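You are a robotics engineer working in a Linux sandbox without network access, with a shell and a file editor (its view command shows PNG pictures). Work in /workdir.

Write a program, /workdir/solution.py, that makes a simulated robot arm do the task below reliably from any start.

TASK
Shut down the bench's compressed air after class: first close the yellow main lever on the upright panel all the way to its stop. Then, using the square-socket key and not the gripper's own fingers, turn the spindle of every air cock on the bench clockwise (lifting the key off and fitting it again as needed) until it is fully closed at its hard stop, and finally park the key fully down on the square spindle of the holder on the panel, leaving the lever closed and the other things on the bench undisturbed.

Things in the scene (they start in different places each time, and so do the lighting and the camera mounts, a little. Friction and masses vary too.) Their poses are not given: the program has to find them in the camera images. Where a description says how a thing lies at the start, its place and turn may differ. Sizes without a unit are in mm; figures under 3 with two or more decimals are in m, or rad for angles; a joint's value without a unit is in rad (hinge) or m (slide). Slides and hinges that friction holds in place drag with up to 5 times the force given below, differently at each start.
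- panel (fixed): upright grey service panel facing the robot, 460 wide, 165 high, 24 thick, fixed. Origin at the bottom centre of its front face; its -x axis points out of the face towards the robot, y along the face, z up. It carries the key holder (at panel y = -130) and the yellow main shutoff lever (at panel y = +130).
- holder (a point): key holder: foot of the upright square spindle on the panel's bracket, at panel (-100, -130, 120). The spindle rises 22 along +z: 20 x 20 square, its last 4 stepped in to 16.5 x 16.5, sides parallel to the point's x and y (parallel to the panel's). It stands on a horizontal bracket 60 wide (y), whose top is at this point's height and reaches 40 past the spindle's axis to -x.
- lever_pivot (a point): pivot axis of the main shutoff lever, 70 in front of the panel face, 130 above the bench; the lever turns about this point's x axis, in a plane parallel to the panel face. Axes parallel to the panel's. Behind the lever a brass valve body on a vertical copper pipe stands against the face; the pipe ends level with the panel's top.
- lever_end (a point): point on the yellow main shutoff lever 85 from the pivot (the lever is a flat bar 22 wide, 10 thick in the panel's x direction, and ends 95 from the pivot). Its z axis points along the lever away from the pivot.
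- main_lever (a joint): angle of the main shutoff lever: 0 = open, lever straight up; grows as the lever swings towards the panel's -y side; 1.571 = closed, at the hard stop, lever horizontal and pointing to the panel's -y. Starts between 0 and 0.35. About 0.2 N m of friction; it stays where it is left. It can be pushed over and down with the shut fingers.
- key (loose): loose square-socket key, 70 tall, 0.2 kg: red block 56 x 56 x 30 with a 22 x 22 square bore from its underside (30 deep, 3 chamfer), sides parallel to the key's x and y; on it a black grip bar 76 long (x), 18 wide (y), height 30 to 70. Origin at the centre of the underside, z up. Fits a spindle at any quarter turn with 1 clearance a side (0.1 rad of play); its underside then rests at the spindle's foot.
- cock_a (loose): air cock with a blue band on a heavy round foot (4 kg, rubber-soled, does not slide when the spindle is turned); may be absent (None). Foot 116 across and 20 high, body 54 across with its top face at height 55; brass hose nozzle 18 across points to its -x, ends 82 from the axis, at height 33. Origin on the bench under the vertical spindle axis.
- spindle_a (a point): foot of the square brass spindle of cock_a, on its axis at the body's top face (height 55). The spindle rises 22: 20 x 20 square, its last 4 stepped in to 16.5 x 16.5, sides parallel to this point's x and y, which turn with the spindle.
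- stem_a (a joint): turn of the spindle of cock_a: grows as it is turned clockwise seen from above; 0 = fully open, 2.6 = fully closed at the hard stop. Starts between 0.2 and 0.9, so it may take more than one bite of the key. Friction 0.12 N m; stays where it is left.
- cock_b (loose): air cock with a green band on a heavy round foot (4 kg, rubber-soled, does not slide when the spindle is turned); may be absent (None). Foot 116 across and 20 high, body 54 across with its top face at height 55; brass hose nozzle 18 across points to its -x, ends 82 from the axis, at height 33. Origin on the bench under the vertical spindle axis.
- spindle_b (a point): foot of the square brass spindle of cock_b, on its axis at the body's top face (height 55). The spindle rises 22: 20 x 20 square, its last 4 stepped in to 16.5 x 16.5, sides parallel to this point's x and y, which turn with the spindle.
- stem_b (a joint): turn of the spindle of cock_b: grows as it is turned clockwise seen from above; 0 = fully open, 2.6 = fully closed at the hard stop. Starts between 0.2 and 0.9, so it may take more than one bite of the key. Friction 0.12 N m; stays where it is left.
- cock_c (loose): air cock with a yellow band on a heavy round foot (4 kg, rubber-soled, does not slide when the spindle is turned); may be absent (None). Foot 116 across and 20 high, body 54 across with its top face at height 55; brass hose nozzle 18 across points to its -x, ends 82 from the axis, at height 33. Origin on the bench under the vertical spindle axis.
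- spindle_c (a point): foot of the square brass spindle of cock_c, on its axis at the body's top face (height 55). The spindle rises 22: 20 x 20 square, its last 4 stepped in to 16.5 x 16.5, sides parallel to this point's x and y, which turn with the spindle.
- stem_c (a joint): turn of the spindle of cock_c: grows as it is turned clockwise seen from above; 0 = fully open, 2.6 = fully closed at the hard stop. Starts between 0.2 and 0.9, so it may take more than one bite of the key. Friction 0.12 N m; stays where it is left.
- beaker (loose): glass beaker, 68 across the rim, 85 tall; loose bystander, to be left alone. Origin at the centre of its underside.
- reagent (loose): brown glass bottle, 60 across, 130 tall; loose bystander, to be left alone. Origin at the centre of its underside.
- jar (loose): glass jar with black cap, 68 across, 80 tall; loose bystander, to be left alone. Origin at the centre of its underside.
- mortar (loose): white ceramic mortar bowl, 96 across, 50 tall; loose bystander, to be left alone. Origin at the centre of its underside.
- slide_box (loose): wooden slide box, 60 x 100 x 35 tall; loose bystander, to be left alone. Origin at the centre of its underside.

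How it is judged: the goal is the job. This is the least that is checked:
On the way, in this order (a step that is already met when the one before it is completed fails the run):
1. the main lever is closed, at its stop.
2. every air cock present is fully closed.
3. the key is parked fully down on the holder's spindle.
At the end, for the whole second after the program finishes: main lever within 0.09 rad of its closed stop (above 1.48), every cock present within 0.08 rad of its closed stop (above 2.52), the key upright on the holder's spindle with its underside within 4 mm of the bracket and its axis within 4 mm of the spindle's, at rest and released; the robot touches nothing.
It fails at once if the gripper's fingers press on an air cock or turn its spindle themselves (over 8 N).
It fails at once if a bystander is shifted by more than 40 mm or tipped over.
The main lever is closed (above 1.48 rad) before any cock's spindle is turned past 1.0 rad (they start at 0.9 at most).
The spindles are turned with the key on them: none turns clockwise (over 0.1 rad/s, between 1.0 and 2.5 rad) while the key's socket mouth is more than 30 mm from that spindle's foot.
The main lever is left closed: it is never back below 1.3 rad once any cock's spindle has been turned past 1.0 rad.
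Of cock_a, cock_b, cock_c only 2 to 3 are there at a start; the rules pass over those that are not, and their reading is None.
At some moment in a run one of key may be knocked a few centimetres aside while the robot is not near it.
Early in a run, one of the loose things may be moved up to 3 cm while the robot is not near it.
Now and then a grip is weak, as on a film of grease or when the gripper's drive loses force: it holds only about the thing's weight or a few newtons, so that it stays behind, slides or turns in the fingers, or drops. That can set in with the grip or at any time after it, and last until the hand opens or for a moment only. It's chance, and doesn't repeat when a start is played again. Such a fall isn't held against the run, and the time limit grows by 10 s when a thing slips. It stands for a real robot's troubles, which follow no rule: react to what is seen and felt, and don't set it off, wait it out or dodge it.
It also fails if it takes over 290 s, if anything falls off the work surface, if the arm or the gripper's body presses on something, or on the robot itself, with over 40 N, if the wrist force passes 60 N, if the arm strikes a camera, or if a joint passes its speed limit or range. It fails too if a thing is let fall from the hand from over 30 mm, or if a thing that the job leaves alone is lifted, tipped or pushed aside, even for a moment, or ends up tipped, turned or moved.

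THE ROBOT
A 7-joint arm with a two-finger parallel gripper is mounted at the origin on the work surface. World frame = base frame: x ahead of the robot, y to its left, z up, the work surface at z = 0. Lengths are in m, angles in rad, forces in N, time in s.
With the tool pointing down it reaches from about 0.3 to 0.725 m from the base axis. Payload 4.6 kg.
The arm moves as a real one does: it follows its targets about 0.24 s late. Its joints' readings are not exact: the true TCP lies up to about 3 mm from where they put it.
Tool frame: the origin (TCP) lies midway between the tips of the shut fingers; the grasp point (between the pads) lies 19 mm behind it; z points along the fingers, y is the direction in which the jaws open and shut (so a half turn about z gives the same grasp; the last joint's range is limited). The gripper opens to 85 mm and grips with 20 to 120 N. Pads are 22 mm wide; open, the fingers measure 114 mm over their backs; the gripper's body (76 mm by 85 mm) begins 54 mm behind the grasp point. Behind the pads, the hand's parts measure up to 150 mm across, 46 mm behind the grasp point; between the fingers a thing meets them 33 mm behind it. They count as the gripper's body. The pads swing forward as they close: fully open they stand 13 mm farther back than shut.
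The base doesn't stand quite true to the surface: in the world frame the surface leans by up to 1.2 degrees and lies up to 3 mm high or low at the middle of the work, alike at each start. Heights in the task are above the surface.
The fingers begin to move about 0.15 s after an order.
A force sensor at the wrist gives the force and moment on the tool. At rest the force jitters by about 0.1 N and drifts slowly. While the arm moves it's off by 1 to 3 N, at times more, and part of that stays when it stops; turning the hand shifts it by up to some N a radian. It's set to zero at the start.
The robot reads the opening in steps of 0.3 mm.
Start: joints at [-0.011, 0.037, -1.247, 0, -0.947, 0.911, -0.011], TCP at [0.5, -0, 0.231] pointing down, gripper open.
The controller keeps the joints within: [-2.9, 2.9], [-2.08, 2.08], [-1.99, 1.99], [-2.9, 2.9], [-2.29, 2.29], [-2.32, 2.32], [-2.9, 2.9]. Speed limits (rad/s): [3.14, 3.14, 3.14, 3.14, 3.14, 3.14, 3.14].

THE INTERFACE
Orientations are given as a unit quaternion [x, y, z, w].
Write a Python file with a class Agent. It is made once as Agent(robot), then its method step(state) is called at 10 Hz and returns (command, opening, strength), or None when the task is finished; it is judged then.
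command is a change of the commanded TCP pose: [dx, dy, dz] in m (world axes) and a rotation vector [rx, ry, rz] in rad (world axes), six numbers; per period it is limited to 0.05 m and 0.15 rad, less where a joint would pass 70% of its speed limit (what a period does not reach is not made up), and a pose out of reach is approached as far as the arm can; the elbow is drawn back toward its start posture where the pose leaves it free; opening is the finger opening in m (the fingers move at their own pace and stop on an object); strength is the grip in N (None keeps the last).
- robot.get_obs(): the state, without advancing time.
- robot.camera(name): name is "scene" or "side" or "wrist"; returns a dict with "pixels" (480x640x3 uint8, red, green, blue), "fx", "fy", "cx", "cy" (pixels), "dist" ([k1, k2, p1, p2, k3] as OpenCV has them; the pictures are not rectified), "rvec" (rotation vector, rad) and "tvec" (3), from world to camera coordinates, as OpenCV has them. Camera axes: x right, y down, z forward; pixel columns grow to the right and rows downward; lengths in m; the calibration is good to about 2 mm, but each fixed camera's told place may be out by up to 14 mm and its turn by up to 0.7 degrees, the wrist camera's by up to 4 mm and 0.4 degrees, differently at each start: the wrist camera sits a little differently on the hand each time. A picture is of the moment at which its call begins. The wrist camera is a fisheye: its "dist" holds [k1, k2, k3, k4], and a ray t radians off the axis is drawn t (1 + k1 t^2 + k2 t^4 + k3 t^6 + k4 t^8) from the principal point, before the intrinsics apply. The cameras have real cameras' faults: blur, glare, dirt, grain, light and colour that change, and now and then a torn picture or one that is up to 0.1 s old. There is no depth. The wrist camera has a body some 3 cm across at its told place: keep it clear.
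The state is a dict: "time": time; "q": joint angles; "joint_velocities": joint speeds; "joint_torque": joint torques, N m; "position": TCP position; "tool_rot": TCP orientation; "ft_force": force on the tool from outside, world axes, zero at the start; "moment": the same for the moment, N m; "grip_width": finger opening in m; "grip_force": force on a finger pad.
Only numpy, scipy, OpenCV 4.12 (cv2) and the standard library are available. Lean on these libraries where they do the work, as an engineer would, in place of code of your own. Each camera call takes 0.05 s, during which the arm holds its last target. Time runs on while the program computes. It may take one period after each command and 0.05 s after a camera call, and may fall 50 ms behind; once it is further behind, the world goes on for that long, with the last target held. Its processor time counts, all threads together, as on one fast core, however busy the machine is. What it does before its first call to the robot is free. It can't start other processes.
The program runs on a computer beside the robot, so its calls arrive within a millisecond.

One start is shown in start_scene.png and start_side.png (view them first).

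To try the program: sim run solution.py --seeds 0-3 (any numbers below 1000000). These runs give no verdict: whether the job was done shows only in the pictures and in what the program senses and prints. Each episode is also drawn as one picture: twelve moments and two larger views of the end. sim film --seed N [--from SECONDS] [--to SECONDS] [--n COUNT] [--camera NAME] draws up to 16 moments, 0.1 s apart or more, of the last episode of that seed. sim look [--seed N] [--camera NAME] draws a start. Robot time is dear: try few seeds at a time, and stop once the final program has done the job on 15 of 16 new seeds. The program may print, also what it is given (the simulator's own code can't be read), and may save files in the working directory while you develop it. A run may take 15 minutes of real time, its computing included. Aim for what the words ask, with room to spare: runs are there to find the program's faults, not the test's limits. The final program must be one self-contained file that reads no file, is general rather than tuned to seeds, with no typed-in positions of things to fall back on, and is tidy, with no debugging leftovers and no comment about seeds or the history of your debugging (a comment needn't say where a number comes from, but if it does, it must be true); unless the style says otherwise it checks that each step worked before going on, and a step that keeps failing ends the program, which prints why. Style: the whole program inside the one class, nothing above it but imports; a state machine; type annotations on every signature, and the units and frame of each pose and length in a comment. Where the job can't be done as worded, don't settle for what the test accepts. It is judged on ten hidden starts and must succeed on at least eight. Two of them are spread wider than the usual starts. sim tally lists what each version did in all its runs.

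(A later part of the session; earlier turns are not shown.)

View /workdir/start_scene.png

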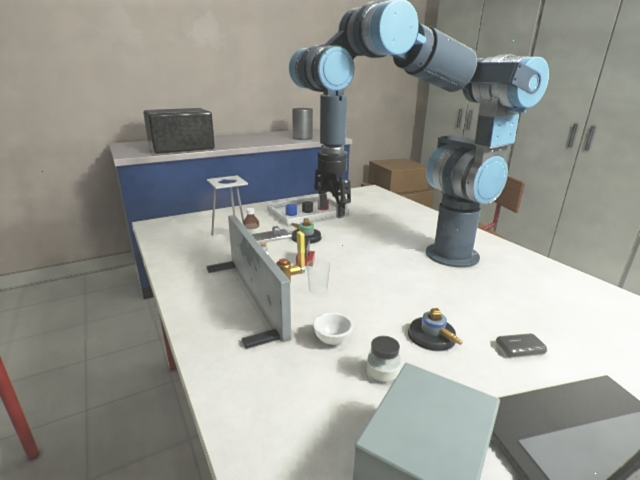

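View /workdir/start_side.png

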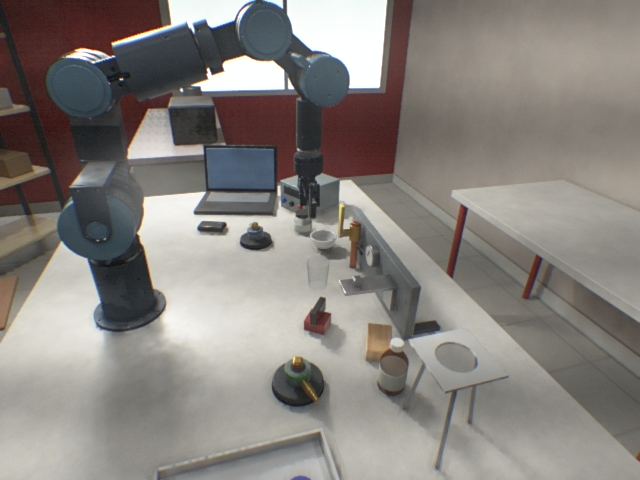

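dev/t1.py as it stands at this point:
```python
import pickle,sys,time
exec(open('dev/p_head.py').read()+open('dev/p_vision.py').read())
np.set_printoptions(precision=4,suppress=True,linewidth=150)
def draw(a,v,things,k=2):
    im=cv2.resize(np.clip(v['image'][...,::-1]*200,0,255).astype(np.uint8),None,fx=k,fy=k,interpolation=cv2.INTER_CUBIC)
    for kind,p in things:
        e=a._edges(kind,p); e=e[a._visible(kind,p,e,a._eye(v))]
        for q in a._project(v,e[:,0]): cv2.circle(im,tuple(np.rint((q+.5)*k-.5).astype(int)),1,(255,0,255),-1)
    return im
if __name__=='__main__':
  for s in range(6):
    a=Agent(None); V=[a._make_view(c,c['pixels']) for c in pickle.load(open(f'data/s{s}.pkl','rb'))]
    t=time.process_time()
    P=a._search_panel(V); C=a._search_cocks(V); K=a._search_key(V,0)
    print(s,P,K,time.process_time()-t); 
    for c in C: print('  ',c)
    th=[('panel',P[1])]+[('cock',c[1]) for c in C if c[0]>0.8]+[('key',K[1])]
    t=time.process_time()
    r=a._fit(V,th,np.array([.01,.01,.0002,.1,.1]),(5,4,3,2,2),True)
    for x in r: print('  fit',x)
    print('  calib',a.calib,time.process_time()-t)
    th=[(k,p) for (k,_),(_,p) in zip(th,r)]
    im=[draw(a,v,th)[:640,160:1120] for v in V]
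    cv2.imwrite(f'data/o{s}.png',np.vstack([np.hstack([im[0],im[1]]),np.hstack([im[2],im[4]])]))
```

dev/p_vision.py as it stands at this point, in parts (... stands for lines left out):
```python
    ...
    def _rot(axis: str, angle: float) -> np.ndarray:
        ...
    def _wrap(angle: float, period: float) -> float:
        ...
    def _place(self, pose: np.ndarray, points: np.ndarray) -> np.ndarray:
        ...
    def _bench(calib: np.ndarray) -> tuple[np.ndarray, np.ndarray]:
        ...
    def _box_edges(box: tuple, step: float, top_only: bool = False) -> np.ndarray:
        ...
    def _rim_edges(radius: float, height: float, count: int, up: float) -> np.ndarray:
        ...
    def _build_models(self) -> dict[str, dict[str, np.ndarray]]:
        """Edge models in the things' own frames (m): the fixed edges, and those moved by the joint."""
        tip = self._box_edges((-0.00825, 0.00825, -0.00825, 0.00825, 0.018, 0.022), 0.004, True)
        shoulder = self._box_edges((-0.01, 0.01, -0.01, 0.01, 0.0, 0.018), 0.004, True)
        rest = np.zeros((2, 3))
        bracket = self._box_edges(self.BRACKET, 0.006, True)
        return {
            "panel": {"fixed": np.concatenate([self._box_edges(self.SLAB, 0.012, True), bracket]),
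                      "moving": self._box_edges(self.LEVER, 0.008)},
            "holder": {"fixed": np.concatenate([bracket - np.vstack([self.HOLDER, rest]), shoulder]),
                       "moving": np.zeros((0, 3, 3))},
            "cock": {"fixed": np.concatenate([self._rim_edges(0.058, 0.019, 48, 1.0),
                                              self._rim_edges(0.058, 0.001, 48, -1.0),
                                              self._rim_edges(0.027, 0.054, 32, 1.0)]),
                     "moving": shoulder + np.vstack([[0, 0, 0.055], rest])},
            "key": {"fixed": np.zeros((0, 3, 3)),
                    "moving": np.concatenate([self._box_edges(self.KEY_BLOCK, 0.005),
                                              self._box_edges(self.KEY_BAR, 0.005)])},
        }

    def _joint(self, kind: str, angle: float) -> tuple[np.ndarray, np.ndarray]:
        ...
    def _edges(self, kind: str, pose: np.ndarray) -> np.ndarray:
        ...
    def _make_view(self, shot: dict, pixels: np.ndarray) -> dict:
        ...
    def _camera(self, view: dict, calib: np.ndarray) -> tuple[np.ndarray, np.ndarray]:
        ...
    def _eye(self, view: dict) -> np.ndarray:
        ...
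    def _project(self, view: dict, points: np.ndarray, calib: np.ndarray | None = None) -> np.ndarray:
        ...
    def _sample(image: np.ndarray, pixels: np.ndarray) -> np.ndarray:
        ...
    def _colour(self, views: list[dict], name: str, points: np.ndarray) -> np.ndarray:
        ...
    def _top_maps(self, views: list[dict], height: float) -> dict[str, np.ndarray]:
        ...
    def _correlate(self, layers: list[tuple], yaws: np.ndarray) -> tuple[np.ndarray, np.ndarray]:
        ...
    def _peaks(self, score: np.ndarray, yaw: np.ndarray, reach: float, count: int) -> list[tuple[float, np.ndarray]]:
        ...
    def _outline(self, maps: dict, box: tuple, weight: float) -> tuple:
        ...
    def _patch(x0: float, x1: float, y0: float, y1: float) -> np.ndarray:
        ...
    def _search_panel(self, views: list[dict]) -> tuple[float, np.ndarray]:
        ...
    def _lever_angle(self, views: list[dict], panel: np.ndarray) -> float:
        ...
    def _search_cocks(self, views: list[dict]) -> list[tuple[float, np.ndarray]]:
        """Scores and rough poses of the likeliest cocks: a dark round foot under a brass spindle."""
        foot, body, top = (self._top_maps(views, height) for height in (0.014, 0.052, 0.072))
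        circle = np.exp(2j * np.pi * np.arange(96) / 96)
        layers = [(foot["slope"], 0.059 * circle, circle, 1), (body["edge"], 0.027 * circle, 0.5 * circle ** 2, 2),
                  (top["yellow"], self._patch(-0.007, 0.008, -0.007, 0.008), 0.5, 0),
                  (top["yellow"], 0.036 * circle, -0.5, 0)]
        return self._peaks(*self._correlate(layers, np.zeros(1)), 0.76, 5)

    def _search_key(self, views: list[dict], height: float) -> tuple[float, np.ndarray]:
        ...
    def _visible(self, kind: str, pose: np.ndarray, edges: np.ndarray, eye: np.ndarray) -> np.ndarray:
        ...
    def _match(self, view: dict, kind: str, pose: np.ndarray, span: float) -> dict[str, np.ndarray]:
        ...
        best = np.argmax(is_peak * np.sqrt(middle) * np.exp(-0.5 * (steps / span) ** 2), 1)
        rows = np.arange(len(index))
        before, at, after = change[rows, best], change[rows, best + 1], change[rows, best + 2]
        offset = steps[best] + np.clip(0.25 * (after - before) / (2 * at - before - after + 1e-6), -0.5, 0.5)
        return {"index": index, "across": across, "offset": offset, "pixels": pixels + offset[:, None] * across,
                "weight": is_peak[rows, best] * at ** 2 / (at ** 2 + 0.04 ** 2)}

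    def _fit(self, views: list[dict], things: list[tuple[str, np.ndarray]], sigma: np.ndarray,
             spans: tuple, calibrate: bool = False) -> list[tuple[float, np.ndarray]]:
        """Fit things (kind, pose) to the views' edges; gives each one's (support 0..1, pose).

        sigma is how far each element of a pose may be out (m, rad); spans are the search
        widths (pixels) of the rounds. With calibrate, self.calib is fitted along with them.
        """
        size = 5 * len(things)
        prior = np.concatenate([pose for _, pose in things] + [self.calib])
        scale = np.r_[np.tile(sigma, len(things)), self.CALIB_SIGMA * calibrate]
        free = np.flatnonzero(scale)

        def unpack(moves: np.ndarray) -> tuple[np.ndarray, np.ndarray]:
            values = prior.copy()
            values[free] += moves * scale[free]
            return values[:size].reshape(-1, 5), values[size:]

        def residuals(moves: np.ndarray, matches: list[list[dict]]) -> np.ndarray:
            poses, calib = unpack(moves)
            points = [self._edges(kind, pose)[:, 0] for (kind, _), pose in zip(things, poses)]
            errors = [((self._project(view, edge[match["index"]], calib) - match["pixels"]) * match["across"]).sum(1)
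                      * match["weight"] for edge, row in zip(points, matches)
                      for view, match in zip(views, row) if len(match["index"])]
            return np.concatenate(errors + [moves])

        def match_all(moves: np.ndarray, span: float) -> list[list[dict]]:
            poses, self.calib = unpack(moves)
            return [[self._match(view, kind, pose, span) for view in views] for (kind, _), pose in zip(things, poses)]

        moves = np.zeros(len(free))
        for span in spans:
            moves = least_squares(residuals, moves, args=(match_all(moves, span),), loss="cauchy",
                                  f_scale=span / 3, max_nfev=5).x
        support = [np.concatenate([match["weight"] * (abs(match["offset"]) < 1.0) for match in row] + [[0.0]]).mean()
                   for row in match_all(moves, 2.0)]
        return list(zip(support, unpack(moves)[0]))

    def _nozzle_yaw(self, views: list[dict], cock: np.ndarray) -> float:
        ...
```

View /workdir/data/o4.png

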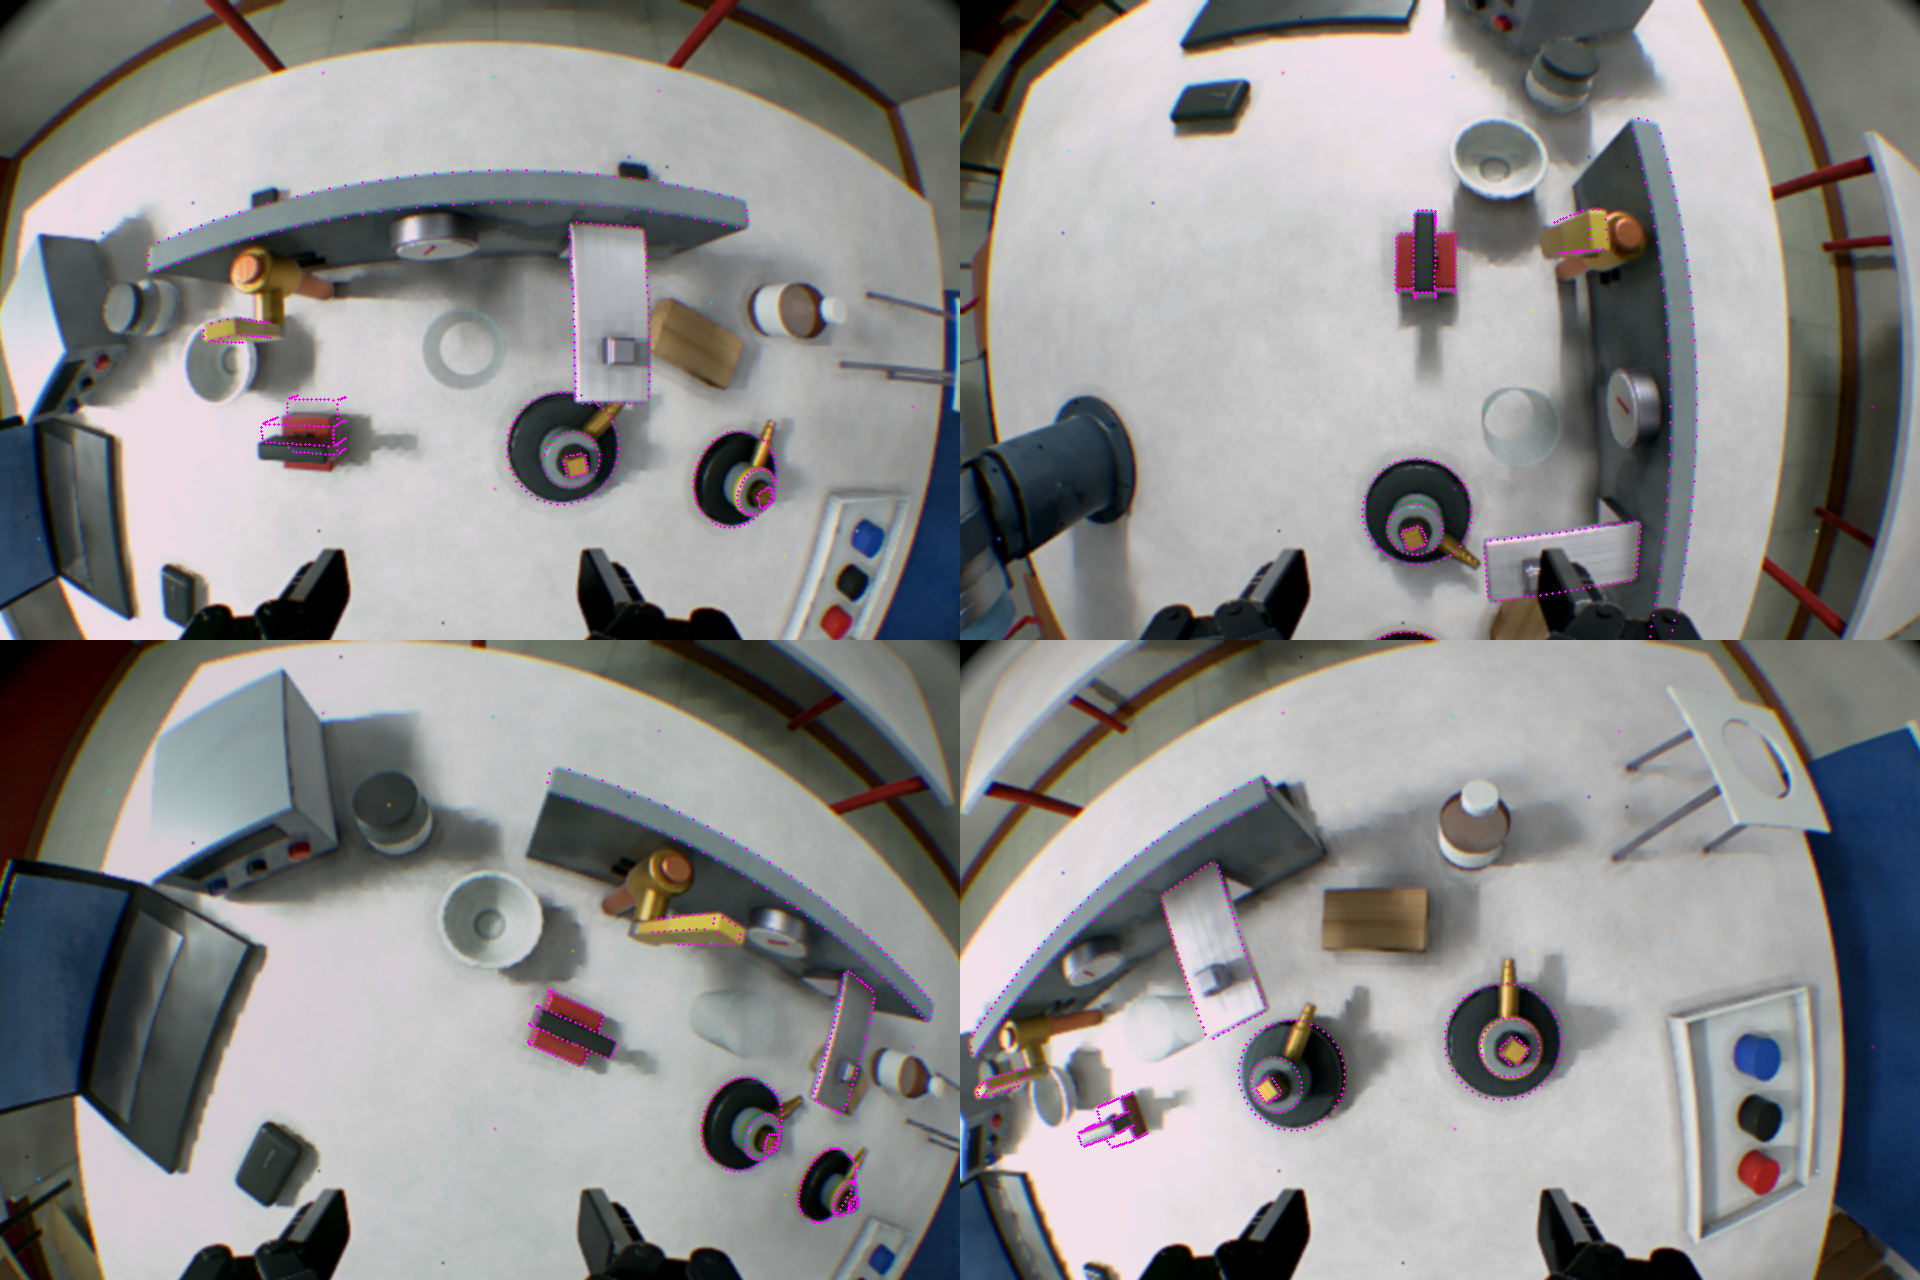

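```bash
cd /workdir; python3 - <<'E'
s=open('dev/p_vision.py').read()
s=s.replace('''things: list[tuple[str, np.ndarray]], sigma: np.ndarray,
             spans: tuple, calibrate: bool = False) -> list[tuple[float, np.ndarray]]:
        """Fit things (kind, pose) to the views' edges; gives each one's (support 0..1, pose).

        sigma is how far each element of a pose may be out (m, rad); spans are the search
''','''things: list[tuple[str, np.ndarray, tuple]], spans: tuple,
             calibrate: bool = False) -> list[tuple[float, np.ndarray]]:
        """Fit things (kind, pose, sigma) to the views' edges; gives each one's (support 0..1, pose).

        sigma is how far each element of the pose may be out (m, rad); spans are the search
''')
s=s.replace("[pose for _, pose in things]","[thing[1] for thing in things]").replace("np.r_[np.tile(sigma, len(things)), self.CALIB_SIGMA * calibrate]","np.concatenate([thing[2] for thing in things] + [self.CALIB_SIGMA * calibrate])")
s=s.replace("for (kind, _), pose in zip(things, poses)","for kind, pose in zip(kinds, poses)").replace("        size = 5 * len(things)\n","        kinds, size = [thing[0] for thing in things], 5 * len(things)\n")
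s=s.replace("matches: list[list[dict]]) -> np","matches: list[list[dict]], soft: float) -> np")
s=s.replace("return np.concatenate(errors + [moves])","errors = np.concatenate(errors + [np.zeros(0)])\n            return np.r_[np.sign(errors) * soft * np.sqrt(np.log1p((errors / soft) ** 2)), moves]")
s=s.replace('''args=(match_all(moves, span),), loss="cauchy",
                                  f_scale=span / 3, max_nfev=5).x''','''args=(match_all(moves, span), span / 3), max_nfev=4).x''')
open('dev/p_vision.py','w').write(s)
t=open('dev/t1.py').read()
t=t[:t.index("if __name__")]+'''
if __name__=='__main__':
  for s in range(6):
    a=Agent(None); V=[a._make_view(c,c['pixels']) for c in pickle.load(open(f'data/s{s}.pkl','rb'))]
    P=a._search_panel(V); C=a._search_cocks(V)
    th=[('panel',P[1],(.01,.01,0,.05,.1))]+[('cock',c[1],(.01,.01,0,0,.3)) for c in C if c[0]>1.2]
    t=time.process_time()
    r=a._fit(V,th,(5,4,3,2,2,2),True)
    print(s,'calib',a.calib,time.process_time()-t)
    for (k,_,_),(q,p) in zip(th,r):
        out=[];per=[]
        for v in V:
            m=a._match(v,k,p,2.0)
            if not len(m['index']): continue
            e=a._edges(k,p)[m['index']]
            o=a._project(v,e[:,0]+0.001*np.where((abs(e[:,1,2])>.9)[:,None],e[:,2],e[:,1]))-a._project(v,e[:,0])
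            g=(o*m['across']).sum(1); out.append(np.c_[m['index'],m['offset']/g,m['weight']])
            c0=a.calib.copy(); f=a._fit([v],[(k,p,(.01,.01,0,0,0))],(3,2,2))[0]; per.append(np.round((f[1]-p)[:2]*1000,1))
        out=np.vstack(out); gs=[0,48,96,128,999] if k=='cock' else [0,4,80,100,146,999]
        print('  ',k,round(q,2),p,[round(float(np.median(out[(out[:,0]>=x)&(out[:,0]<y)&(out[:,2]>.5),1])),2) for x,y in zip(gs,gs[1:])], *per)
'''
open('dev/t1.py','w').write(t)
E
OMP_NUM_THREADS=1 OPENBLAS_NUM_THREADS=1 python3 dev/t1.py
```

```text
0 calib [ 0.0036  0.0012 -0.0011 -0.0031 -0.0082  0.0042 -0.0043 -0.0079  0.0014] 0.5955313599999998
   panel 0.77 [ 0.6893 -0.1136  0.      0.0483  0.3386] [-0.62, 0.12, 0.07, 0.03, 0.43] [-0.1 -0.2] [ 0.3 -1.2] [ 0.3 -1.5] [-0.1  0.3] [0.4 0.1] [-0.2  0.1]
   cock 0.66 [0.4303 0.0446 0.     0.     0.2706] [-2.06, -0.3, 0.75, -0.53] [-0.3  0. ] [ 0.4 -0. ] [ 0.4 -1.2] [0.1 0.5] [0.3 0.8] [-0.3  0. ]
   cock 0.59 [ 0.3789 -0.295   0.      0.      0.0969] [-2.94, -0.35, 1.33, -0.23] [-1.  -0.7] [-0.3 -0.6] [0.3 0.7] [0.5 1.4] [ 0.4 -0.9]
1 calib [-0.0001  0.002  -0.0004 -0.0006 -0.0054  0.0022 -0.002   0.0118  0.001 ] 0.5786772130000002
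   panel 0.68 [0.6367 0.0638 0.     0.0086 0.1683] [0.35, -1.52, -0.71, -0.02, 0.01] [-0.  -0.3] [0.2 0.4] [ 0.3 -1.2] [0.1 0.4] [0.4 2.4] [-0.1 -0.7]
   cock 0.66 [ 0.3994  0.2116  0.      0.     -0.5385] [-4.22, -0.06, 0.73, -0.41] [ 0.2 -0.2] [-0.1  0.3] [-0.1 -0.3] [0.1 0.2] [-1.4 -1.4]
   cock 0.56 [0.5395 0.0809 0.     0.     0.1806] [-2.88, 0.14, 1.5, -0.62] [-0.8 -1.5] [-0.1 -0.3] [-0.3 -0.4] [0.1 0.7] [-0.   0.1] [-0.5  1. ]
2 calib [ 0.0029  0.0021 -0.0003 -0.0022 -0.0028  0.0099 -0.0046 -0.0006  0.0009] 0.5914646769999998
   panel 0.84 [ 0.6918 -0.0123  0.      0.1011  0.1621] [0.1, -0.3, -0.22, -0.06, 0.19] [ 0.1 -0.4] [ 0.3 -1.3] [ 0.1 -0.6] [0.1 0.6] [0.4 0.5] [-0.5 -0.1]
   cock 0.66 [ 0.5568 -0.064   0.      0.     -0.6644] [-2.59, -0.71, 1.13, 0.13] [0.  0.8] [ 0.3 -0.5] [ 0.3 -0.3] [-0.1  0.2] [0.4 0.2] [-0.6 -0.1]
   cock 0.64 [ 0.4306 -0.3599  0.      0.      0.3884] [-3.08, -0.75, 0.97, -0.55] [-0.3 -0.7] [-2.6 -0.7] [0.3 0. ] [0.5 0.4] [-0.6  0.1]
3 calib [ 0.003   0.0001 -0.0017 -0.0014 -0.0087  0.0039  0.0021  0.0086  0.0016] 0.8270602870000001
   panel 0.87 [ 0.6254  0.1374  0.     -0.0344  0.2569] [0.42, 0.04, -0.34, -0.36, 0.32] [ 0.2 -0.5] [ 0.1 -0. ] [-0.  -0.3] [-0.4  0.3] [0.3 1.7] [-0.3 -0.5]
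   cock 0.63 [ 0.3926 -0.1892  0.      0.      0.5652] [-3.27, -0.73, 1.43, -0.06] [-0.4 -0.6] [-2.2 -1. ] [0.6 0.1] [1.1 1.2] [-0.3 -0.2]
   cock 0.62 [ 0.4934  0.116   0.      0.     -0.3607] [-2.54, 0.05, 0.63, -0.91] [-0.   0.2] [0.1 0.6] [-0.  -0.8] [-0.2  0.6] [ 0.9 -0.4] [-0.4 -0.4]
   cock 0.59 [ 0.5639 -0.2638  0.      0.     -0.2802] [-2.54, -0.56, 1.49, 0.6] [-0.3 -1. ] [-1.6 -3.6] [0.2 0.3] [-1.2  2.9] [0.6 0. ]
4 calib [ 0.0022 -0.0012  0.0004 -0.0022 -0.0056  0.0014 -0.0049 -0.0013 -0.0008] 0.5733656810000003
   panel 0.85 [0.6535 0.0272 0.     0.0464 0.1658] [0.19, -0.05, -0.49, -0.24, -0.01] [-0.  -0.4] [ 0.3 -0.4] [ 0.  -0.5] [-0.1  0.3] [0.3 0.9] [-0.8 -0.4]
   cock 0.69 [ 0.4562 -0.0942  0.      0.     -0.2695] [-2.56, -0.61, 0.88, -0.49] [ 0.1 -0.5] [ 0.  -0.3] [ 0.2 -1.1] [0.2 0.4] [0.1 0.4] [-0.2  0.3]
   cock 0.59 [ 0.4223 -0.3179  0.      0.      0.0276] [-3.64, -0.19, 0.31, 0.68] [ 0.3 -0.7] [-0.8 -1.9] [-0.6  0.8] [-0.2  0.9] [-0.5 -0.4]
5 calib [ 0.0038 -0.002  -0.0007  0.0015 -0.0059  0.007  -0.0097  0.0016  0.0001] 0.8984684549999997
   panel 0.83 [0.6952 0.1203 0.     0.0984 0.0772] [0.18, -0.67, -0.29, -0.1, 0.24] [-0.3 -0.3] [0.7 0.3] [-0.2 -0.5] [-0.5  0.3] [0.7 1.2] [-0.2 -0.6]
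   cock 0.59 [ 0.4758  0.0879  0.      0.     -0.0673] [-3.07, -0.57, 1.75, -0.55] [-0.2 -0.2] [-0.4  1.2] [ 0.4 -0.8] [0.2 0.3] [ 0.  -0.3] [-0.1  0.1]
   cock 0.66 [ 0.4281 -0.164   0.      0.      0.0253] [-3.55, -0.32, 0.64, 0.04] [-0.2 -0.3] [-0.2 -0.1] [-0.6 -1.2] [0.3 0.4] [0.7 1. ] [-0.3 -0.3]
   cock 0.57 [ 0.5017  0.2914  0.      0.     -0.5426] [-2.76, -1.18, 1.21, -0.67] [-2.6 -0.5] [0.  0.8] [ 0.5 -0.2] [-1.2  0.4] [-1.2  0.4]
```

```bash
cd /workdir; cat > dev/t2.py <<'E'
exec(open('dev/t1.py').read().split("if __name__")[0])
D=np.array([[.056,.017],[.058,.001],[.028,.052],[.010,.073]])
data=[]
for s in range(6):
    a=Agent(None); V=[a._make_view(c,c['pixels']) for c in pickle.load(open(f'data/s{s}.pkl','rb'))]
    P=a._search_panel(V); C=a._search_cocks(V)
    data.append([a,V,[('panel',P[1],(.01,.01,0,.05,.1))]+[('cock',c[1],(.01,.01,0,0,.3)) for c in C if c[0]>1.2]])
for it in range(4):
  rows=[]
  for d in data:
    a,V,th=d; a.calib[:]=0
    a.models['cock']['fixed']=np.concatenate([a._rim_edges(*D[0],48,1),a._rim_edges(*D[1],48,-1),a._rim_edges(*D[2],32,1)])
    r=a._fit(V,th,(5,4,3,2,2,2),True)
    if it==3: print(a.calib,[round(x[0],2) for x in r])
    for (k,_,_),(q,p) in list(zip(th,r))[1:]:
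        for v in V:
            m=a._match(v,k,p,2.0)
            if not len(m['index']): continue
            e=a._edges(k,p)[m['index']]; b=a._project(v,e[:,0])
            g=((a._project(v,e[:,0]+0.001*e[:,1])-b)*m['across']).sum(1); h=((a._project(v,e[:,0]+[0,0,.001])-b)*m['across']).sum(1)
            rows.append(np.c_[m['index'],m['offset'],m['weight'],g,h])
  rows=np.vstack(rows)
  for i,(x,y) in enumerate([(0,48),(48,96),(96,128),(128,999)]):
    q=rows[(rows[:,0]>=x)&(rows[:,0]<y)&(rows[:,2]>.5)]
    f=least_squares(lambda z:q[:,3:]@z-q[:,1],[0,0],loss='cauchy',f_scale=.5); D[i]+=f.x/1000*(i<3); print(i,D[i],f.x,np.median(abs(f.fun)))
E
OMP_NUM_THREADS=1 OPENBLAS_NUM_THREADS=1 python3 dev/t2.py
```

```text
0 [0.056  0.0153] [-0.0056 -1.6716] 0.2708872830973894
1 [0.0577 0.0019] [-0.2797  0.8728] 0.18563501696135065
2 [0.0288 0.0526] [0.7874 0.5874] 0.43039609224652003
3 [0.01  0.073] [-0.3199 -0.3566] 0.4720905957480369
0 [0.0561 0.0151] [ 0.0748 -0.1809] 0.27591436769821337
1 [0.0577 0.0024] [-0.0379  0.4968] 0.17091245588104353
2 [0.0291 0.0518] [ 0.2886 -0.7663] 0.3893499655257895
3 [0.01  0.073] [-0.3121 -0.163 ] 0.46409701264334713
0 [0.0561 0.0152] [0.0259 0.062 ] 0.28501100113715716
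1 [0.0577 0.0026] [-0.0042  0.2272] 0.1681605906838392
2 [0.0292 0.0513] [ 0.1444 -0.4747] 0.3901703091338825
3 [0.01  0.073] [-0.3083 -0.0503] 0.4643867611453978
[ 0.0038  0.0016 -0.0011 -0.0023 -0.0086  0.0033 -0.0074 -0.0034  0.0016] [np.float64(0.77), np.float64(0.79), np.float64(0.86)]
[-0.0004  0.0019 -0.0006 -0.0008 -0.005   0.002  -0.0023  0.0081  0.0012] [np.float64(0.71), np.float64(0.89), np.float64(0.87)]
[ 0.0032  0.002  -0.0006 -0.0022 -0.0033  0.0091 -0.0063  0.0007  0.0012] [np.float64(0.83), np.float64(0.84), np.float64(0.88)]
[ 0.0036  0.0002 -0.0018 -0.0012 -0.0095  0.0033 -0.0089  0.0009  0.0018] [np.float64(0.86), np.float64(0.89), np.float64(0.76), np.float64(0.87)]
[ 0.0026 -0.0015  0.0001 -0.0028 -0.0058  0.0009 -0.0077 -0.0001 -0.0005] [np.float64(0.85), np.float64(0.86), np.float64(0.82)]
[ 0.0039 -0.0017 -0.0008  0.0023 -0.0055  0.0073 -0.0081  0.0032  0.0002] [np.float64(0.85), np.float64(0.91), np.float64(0.89), np.float64(0.82)]
0 [0.0561 0.0153] [-0.0082  0.1087] 0.29011423955665366
1 [0.0577 0.0027] [0.0018 0.0942] 0.16395404047595347
2 [0.0293 0.0511] [ 0.0695 -0.2321] 0.39696616223025094
3 [0.01  0.073] [-0.3031 -0.0352] 0.45931451832485654
```

```bash
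cd /workdir; sed -i 's/_rim_edges(0.058, 0.019, 48/_rim_edges(0.056, 0.0153, 48/; s/_rim_edges(0.058, 0.001, 48/_rim_edges(0.0577, 0.0025, 48/; s/_rim_edges(0.027, 0.054, 32/_rim_edges(0.029, 0.0513, 32/; s/0.027 \* circle, 0.5/0.029 * circle, 0.5/; s/0.059 \* circle/0.058 * circle/' dev/p_vision.py
mkdir -p data/look; for s in 0 1 2 3 4 5; do cp pics/look_$((3*s+3)).png data/look/$s.png; done; for s in $(seq 6 29); do cp pics/look_$((s+13)).png data/look/$s.png; done
for s in $(seq 30 99); do f=$(sim look --seed $s --camera wrist | sed 's/picture: //'); cp $f data/look/$s.png; done
cat > dev/t3.py <<'E'
exec(open('dev/t1.py').read().split("if __name__")[0])
import glob
c0=pickle.load(open(glob.glob('data/c_*')[0],'rb'))[0][2]
def boxd(p,b): return np.hypot(max(b[0]-p[0],0,p[0]-b[1]),max(b[2]-p[1],0,p[1]-b[3]))
M=np.full((900,1300,3),255,np.uint8)
px=lambda q:(int(650-q[1]*1200),int(150-q[0]*1200))
for b in (Agent.SLAB,Agent.BRACKET,(-.075,-.065,.035,.141)): cv2.rectangle(M,px((b[0],b[2])),px((b[1],b[3])),(0,0,0))
al=[]
for s in range(100):
    a=Agent(None); V=[a._make_view(c0,cv2.imread(f'data/look/{s}.png')[...,::-1])]
    ps,P=a._search_panel(V); C=[c for c in a._search_cocks(V) if c[0]>0.95]; K=a._search_key(V,0)
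    loc=lambda p:(p[:3]-P[:3])@a._rot('z',P[3])
    L=(-.075,-.065,.035,.141)
    f=lambda c:'%.2f(%d,%d) br%d lv%d'%(c[0],*(loc(c[1])[:2]*1000),boxd(loc(c[1]),a.BRACKET)*1000,boxd(loc(c[1]),L)*1000)
    print(s,'P%.2f'%ps,P[[0,1,3]],'K',f(K),'| C',' '.join(map(f,C)))
    for c in C: cv2.circle(M,px(loc(c[1])),4,(255,0,0),-1); al.append(c[1][:2])
    if K[0]>.7: cv2.circle(M,px(loc(K[1])),4,(0,0,255),-1); al.append(K[1][:2])
al=np.array(al); print(al.min(0),al.max(0),np.sort(np.hypot(*al.T))[[0,1,2,-3,-2,-1]])
cv2.imwrite('m0.png',M[:700])
E
OMP_NUM_THREADS=1 OPENBLAS_NUM_THREADS=1 python3 dev/t3.py
```

View /workdir/m0.png

```text
0 P1.21 [ 0.689 -0.12   0.04 ] K 1.29(-215,5) br130 lv143 | C 1.15(-248,172) br292 lv176
1 P1.50 [0.638 0.063 0.   ] K 1.12(-144,-260) br101 lv303 | C 1.68(-98,21) br121 lv27
2 P1.35 [ 0.689 -0.015  0.08 ] K 0.61(39,198) br301 lv119 | C 1.71(-138,-40) br59 lv98
3 P1.41 [ 0.629  0.135 -0.04 ] K 1.03(-85,197) br297 lv57 | C 1.56(-134,-23) br76 lv83 1.26(-50,-389) br229 lv424
4 P1.53 [0.653 0.03  0.04 ] K 1.14(-180,148) br251 lv105 | C 1.52(-202,-114) br62 lv197
5 P1.55 [0.701 0.117 0.08 ] K 1.23(-178,-205) br59 lv261 | C 1.65(-223,-15) br119 lv157 1.20(-180,186) br288 lv114 1.15(-285,-257) br174 lv359
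6 P1.14 [ 0.695 -0.003 -0.08 ] K 0.77(-194,246) br350 lv159 | C 1.51(-205,-173) br67 lv245 1.25(-225,114) br230 lv150
7 P1.41 [ 0.683 -0.129 -0.1  ] K 0.55(48,146) br251 lv113 | C 
8 P1.13 [ 0.65  -0.066 -0.06 ] K 1.31(-190,361) br463 lv248 | C 1.43(-210,146) br256 lv135
9 P1.39 [0.62  0.126 0.12 ] K 1.07(-190,-252) br104 lv309 | C 1.49(-138,31) br131 lv63
10 P1.30 [ 0.671 -0.033 -0.04 ] K 0.86(-248,-160) br108 lv261 | C 1.65(-164,-21) br82 lv105 1.20(-142,180) br280 lv78
11 P1.37 [ 0.626 -0.105  0.   ] K 1.12(-111,-291) br130 lv327 | C 1.64(-132,-32) br67 lv88 1.06(-113,381) br481 lv243
12 P1.70 [0.671 0.09  0.1  ] K 1.16(-116,105) br205 lv41 | C 1.00(-262,-302) br187 lv385
13 P1.56 [0.71  0.051 0.   ] K 0.56(6,153) br253 lv72 | C 1.48(-219,-224) br102 lv297 1.45(-258,12) br162 lv184 1.22(-197,159) br265 lv124
14 P1.67 [0.698 0.015 0.   ] K 0.63(-120,-239) br79 lv278 | C 1.63(-168,24) br127 lv93 1.45(-249,-131) br109 lv241 0.97(-266,267) br388 lv229
15 P1.48 [ 0.701 -0.003  0.1  ] K 1.33(-168,-269) br113 lv318 | C 1.58(-128,67) br167 lv53 1.12(-176,340) br441 lv223
16 P1.34 [ 0.683 -0.054 -0.04 ] K 1.46(-261,163) br290 lv188 | C 1.65(-192,76) br183 lv117
17 P1.47 [ 0.671 -0.018  0.   ] K 1.03(-245,132) br255 lv170 | C 
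18 P1.49 [ 0.635 -0.093  0.06 ] K 0.83(-116,169) br269 lv49 | C 
19 P1.39 [ 0.653 -0.135  0.04 ] K 1.50(-192,145) br251 lv117 | C 1.63(-136,41) br141 lv61 1.19(-211,-99) br71 lv191 1.05(-150,372) br472 lv243
20 P1.51 [0.659 0.021 0.02 ] K 0.90(-235,232) br346 lv184 | C 1.70(-108,-12) br87 lv58 1.17(-202,-220) br87 lv285
21 P1.43 [ 0.662 -0.06  -0.1  ] K 1.12(-282,378) br499 lv315 | C 1.65(-138,85) br185 lv63 0.95(-211,-177) br73 lv252
22 P1.19 [ 0.707  0.021 -0.1  ] K 1.16(-210,-340) br193 lv399 | C 1.63(-231,-62) br99 lv184 1.09(-274,210) br338 lv211
23 P1.24 [0.623 0.042 0.08 ] K 0.56(-217,143) br255 lv142 | C 1.62(-143,-21) br78 lv88
24 P1.37 [ 0.716 -0.036 -0.12 ] K 1.29(-165,-104) br25 lv166 | C 0.98(-189,143) br248 lv114 0.96(-262,-228) br140 lv323
25 P1.48 [ 0.635 -0.057  0.04 ] K 0.57(-236,399) br508 lv304 | C 1.32(-149,243) br343 lv126
26 P1.50 [0.683 0.075 0.1  ] K 1.18(-204,-446) br293 lv498 | C 1.33(-193,-279) br130 lv335 0.96(-241,27) br162 lv166
27 P1.40 [ 0.698 -0.048 -0.04 ] K 0.73(-211,264) br371 lv184 | C 1.63(-160,35) br137 lv85
28 P1.40 [0.677 0.084 0.02 ] K 1.16(-197,-407) br253 lv458 | C 
29 P1.46 [ 0.647 -0.093 -0.06 ] K 0.75(-226,-281) br148 lv350 | C 1.57(-113,92) br192 lv38
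30 P1.55 [ 0.665 -0.039 -0.1  ] K 1.57(-178,-87) br40 lv159 | C 1.30(-235,217) br331 lv178
31 P1.49 [ 0.722 -0.057  0.   ] K 1.25(-192,-212) br74 lv274 | C 1.64(-149,108) br208 lv74 1.59(-213,-74) br77 lv176 1.00(-287,330) br454 lv284
32 P1.41 [ 0.641 -0.03  -0.02 ] K 1.11(-223,388) br495 lv288 | C 1.00(-79,-364) br204 lv399
33 P1.44 [0.692 0.078 0.1  ] K 1.16(-198,-326) br176 lv382 | C 1.57(-176,14) br120 lv103 1.01(-283,-212) br153 lv323
34 P1.24 [ 0.629 -0.006  0.04 ] K 1.17(-169,-113) br29 lv175 | C 
35 P1.51 [ 0.713  0.054 -0.04 ] K 1.25(-238,-189) br102 lv277 | C 1.58(-177,19) br125 lv104
36 P1.40 [ 0.665 -0.102  0.   ] K 1.46(-95,249) br349 lv110 | C 1.55(-132,-62) br37 lv113
37 P0.95 [ 0.665 -0.072 -0.04 ] K 1.20(-229,-48) br103 lv175 | C 1.09(-155,273) br373 lv154 0.97(12,147) br247 lv77
38 P1.62 [ 0.62  -0.003  0.04 ] K 1.21(-127,32) br132 lv52 | C 0.95(-86,312) br412 lv172
39 P1.34 [ 0.638  0.15  -0.06 ] K 0.63(0,165) br265 lv68 | C 1.67(-106,-276) br116 lv313 1.26(-106,-436) br276 lv472 1.10(-181,-86) br43 lv160
40 P1.20 [0.683 0.075 0.   ] K 1.81(-204,-197) br74 lv266 | C 1.48(-198,0) br115 lv127 1.27(-108,-320) br160 lv357
41 P1.76 [0.692 0.027 0.06 ] K 0.58(-330,-394) br302 lv499 | C 1.58(-208,-167) br68 lv242 1.35(-125,118) br218 lv50
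42 P1.34 [0.641 0.033 0.08 ] K 1.31(-214,-91) br75 lv188 | C 1.21(-163,-275) br118 lv323
43 P1.55 [ 0.674 -0.027  0.1  ] K 1.66(-131,16) br116 lv59 | C 1.05(-119,186) br286 lv64
44 P1.66 [0.704 0.039 0.   ] K 0.58(3,141) br241 lv68 | C 1.63(-192,-41) br77 lv140 1.21(-185,129) br233 lv110 1.18(-177,-323) br168 lv373
45 P0.94 [ 0.698 -0.054 -0.1  ] K 1.46(-156,59) br160 lv81 | C 1.42(-229,-143) br89 lv236
46 P1.37 [ 0.704 -0.09  -0.12 ] K 0.50(-262,-49) br132 lv206 | C 
47 P1.52 [0.704 0.036 0.02 ] K 1.42(-154,78) br178 lv79 | C 1.49(-238,-205) br108 lv290 1.17(-144,-327) br167 lv368
48 P1.52 [0.641 0.009 0.04 ] K 0.55(11,131) br231 lv76 | C 1.10(-87,-236) br76 lv271 1.00(-126,143) br243 lv51
49 P1.63 [ 0.707 -0.018 -0.12 ] K 1.43(-148,-250) br90 lv294 | C 1.68(-93,-53) br46 lv90 1.47(-254,-21) br138 lv187
50 P1.25 [0.611 0.108 0.04 ] K 0.85(-190,-397) br242 lv447 | C 1.32(-170,-218) br66 lv270
51 P1.07 [ 0.683  0.102 -0.04 ] K 0.98(-127,-407) br247 lv445 | C 1.24(-227,-249) br124 lv322
52 P1.39 [ 0.647 -0.054  0.   ] K 1.46(-119,102) br202 lv44 | C 
53 P1.33 [ 0.692 -0.054 -0.12 ] K 1.85(-116,-62) br37 lv105 | C 
54 P1.38 [ 0.674 -0.081 -0.06 ] K 1.22(-190,225) br329 lv143 | C 1.66(-87,-41) br58 lv77 0.98(-182,-311) br157 lv362
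55 P1.44 [ 0.677 -0.042 -0.12 ] K 1.08(-208,425) br529 lv313 | C 1.63(-145,-47) br52 lv108 1.30(-183,168) br271 lv111 1.03(-93,-325) br165 lv361
56 P1.44 [ 0.647 -0.072 -0.04 ] K 0.87(-112,337) br437 lv200 | C 1.71(-107,52) br152 lv32 1.24(-134,201) br301 lv84
57 P1.57 [ 0.629 -0.03   0.02 ] K 1.46(-98,4) br104 lv38 | C 
58 P1.39 [ 0.686  0.018 -0.08 ] K 1.00(-184,204) br308 lv127 | C 1.68(-147,-75) br26 lv131 1.29(-177,-230) br80 lv284
59 P1.56 [0.713 0.006 0.06 ] K 0.92(-304,-210) br171 lv335 | C 1.69(-207,-8) br113 lv139
60 P1.45 [ 0.662 -0.081 -0.14 ] K 1.17(-209,-253) br116 lv318 | C 1.69(-143,-14) br85 lv84 1.13(-126,191) br291 lv72
61 P1.41 [ 0.701 -0.054  0.08 ] K 0.60(-317,-91) br177 lv273 | C 1.67(-196,97) br205 lv121
62 P1.09 [ 0.698  0.09  -0.1  ] K 1.09(-248,11) br155 lv174 | C 1.11(-134,-432) br272 lv471
63 P1.26 [ 0.692  0.111 -0.08 ] K 1.83(-112,-246) br86 lv284 | C 1.39(-199,-133) br59 lv209 1.00(-127,-506) br346 lv544
64 P1.44 [ 0.65  -0.057  0.06 ] K 0.63(-276,-202) br143 lv311 | C 1.66(-157,-20) br81 lv99 1.27(-90,191) br291 lv53 0.99(-81,389) br489 lv248
65 P1.09 [ 0.713  0.015 -0.08 ] K 0.92(-245,365) br477 lv282 | C 1.37(-143,135) br236 lv68 1.32(-161,-274) br116 lv321
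66 P1.21 [0.65  0.036 0.   ] K 0.51(9,237) br337 lv121 | C 1.44(-176,114) br217 lv101
67 P1.14 [ 0.644 -0.018 -0.06 ] K 1.35(-150,210) br310 lv102 | C 1.39(-122,94) br194 lv47
68 P1.22 [ 0.593 -0.159 -0.08 ] K 1.56(-115,11) br111 lv46 | C 1.55(-142,235) br335 lv115
69 P1.31 [ 0.692 -0.117  0.1  ] K 1.11(-209,-159) br69 lv236 | C 1.44(-165,-25) br78 lv108 1.14(-237,219) br334 lv180 1.11(-118,415) br515 lv278
70 P1.23 [ 0.599  0.06  -0.06 ] K 0.42(-27,256) br356 lv121 | C 1.21(-163,14) br116 lv90
71 P1.20 [0.653 0.093 0.04 ] K 0.67(-126,140) br240 lv51 | C 1.29(-165,-317) br159 lv364
72 P1.44 [ 0.638 -0.063 -0.08 ] K 1.88(-151,120) br220 lv76 | C 1.63(-98,-47) br52 lv85
73 P1.28 [ 0.692 -0.09  -0.1  ] K 0.70(-249,348) br461 lv271 | C 1.67(-216,53) br171 lv141 1.58(-107,-74) br25 lv113 0.97(27,144) br246 lv92
74 P1.49 [ 0.593 -0.093 -0.04 ] K 0.49(76,-183) br79 lv259 | C 
75 P1.44 [ 0.65  -0.072 -0.06 ] K 0.49(27,142) br244 lv92 | C 1.13(-190,213) br317 lv136
76 P1.58 [0.608 0.003 0.1  ] K 0.78(-132,-390) br230 lv429 | C 1.03(-111,183) br283 lv55
77 P1.42 [ 0.677  0.06  -0.04 ] K 1.13(-168,-448) br289 lv491 | C 1.64(-192,-58) br67 lv150
78 P1.40 [0.656 0.006 0.   ] K 1.83(-129,-5) br94 lv67 | C 1.18(-158,189) br289 lv96
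79 P1.27 [0.722 0.006 0.02 ] K 1.69(-251,-123) br111 lv237 | C 1.67(-186,-8) br102 lv119 1.06(-224,160) br273 lv151
80 P1.40 [ 0.653 -0.096 -0.04 ] K 1.13(-160,257) br358 lv144 | C 1.66(-110,-4) br95 lv53
81 P1.50 [0.641 0.084 0.08 ] K 1.64(-70,-18) br81 lv53 | C 1.56(-124,-242) br82 lv282
82 P1.61 [ 0.647  0.003 -0.06 ] K 1.13(-207,-240) br105 lv306 | C 1.40(-141,156) br256 lv68 1.14(-89,-305) br145 lv341
83 P1.36 [ 0.686  0.108 -0.02 ] K 0.86(-259,216) br338 lv199 | C 1.59(-202,-208) br79 lv274 1.43(-235,-67) br100 lv190
84 P1.38 [ 0.698 -0.084 -0.06 ] K 0.71(44,167) br271 lv112 | C 1.68(-196,111) br218 lv121
85 P1.35 [ 0.692 -0.081  0.02 ] K 1.28(-162,-38) br65 lv114 | C 1.32(-145,209) br310 lv98
86 P1.34 [ 0.641 -0.057  0.1  ] K 0.89(-115,228) br328 lv96 | C 1.55(-171,-28) br78 lv115 1.04(-221,-255) br125 lv325
87 P1.09 [ 0.698 -0.12  -0.02 ] K 0.91(-207,154) br263 lv132 | C 
88 P1.25 [ 0.629 -0.018  0.1  ] K 1.00(-176,-256) br103 lv308 | C 
89 P1.40 [ 0.587 -0.072 -0.04 ] K 1.29(-147,-294) br134 lv336 | C 1.26(-150,20) br121 lv77
90 P1.41 [ 0.608 -0.009  0.02 ] K 0.55(-90,280) br380 lv140 | C 1.63(-112,80) br180 lv37 1.01(-163,-356) br198 lv401
91 P1.64 [0.695 0.018 0.02 ] K 1.24(-192,-167) br52 lv233 | C 1.52(-242,31) br166 lv167 1.11(-219,259) br368 lv187 1.01(-151,-387) br227 lv428
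92 P1.50 [0.665 0.069 0.08 ] K 0.64(-184,59) br166 lv109 | C 1.45(-196,-122) br56 lv199 1.09(-171,37) br141 lv96
93 P1.31 [ 0.629 -0.081  0.12 ] K 0.48(-193,322) br425 lv216 | C 1.14(-171,180) br282 lv104 0.96(-220,-151) br80 lv236
94 P1.50 [0.677 0.099 0.1  ] K 0.94(-274,-147) br134 lv269 | C 1.36(-160,-306) br147 lv352 1.17(-125,97) br197 lv50
95 P1.21 [ 0.689 -0.006 -0.1  ] K 0.60(4,133) br233 lv69 | C 1.65(-193,-22) br94 lv131 1.21(-244,123) br246 lv169 1.18(-171,-276) br120 lv326
96 P1.23 [ 0.644  0.087 -0.12 ] K 1.22(-81,-330) br170 lv365 | C 1.08(-121,27) br127 lv46
97 P1.24 [ 0.617 -0.057 -0.1  ] K 1.30(-51,-297) br137 lv332 | C 1.64(-119,18) br118 lv47 1.33(-95,234) br334 lv95
98 P1.51 [ 0.662  0.099 -0.02 ] K 1.18(-225,-118) br85 lv215 | C 1.25(-123,180) br280 lv62
99 P1.20 [ 0.632 -0.12   0.   ] K 0.95(-110,465) br565 lv325 | C 1.10(-197,81) br190 lv122 1.02(-167,309) br409 lv192
[ 0.404 -0.399] [0.752 0.405] [0.4257 0.4343 0.4357 0.6871 0.7358 0.7563]
```

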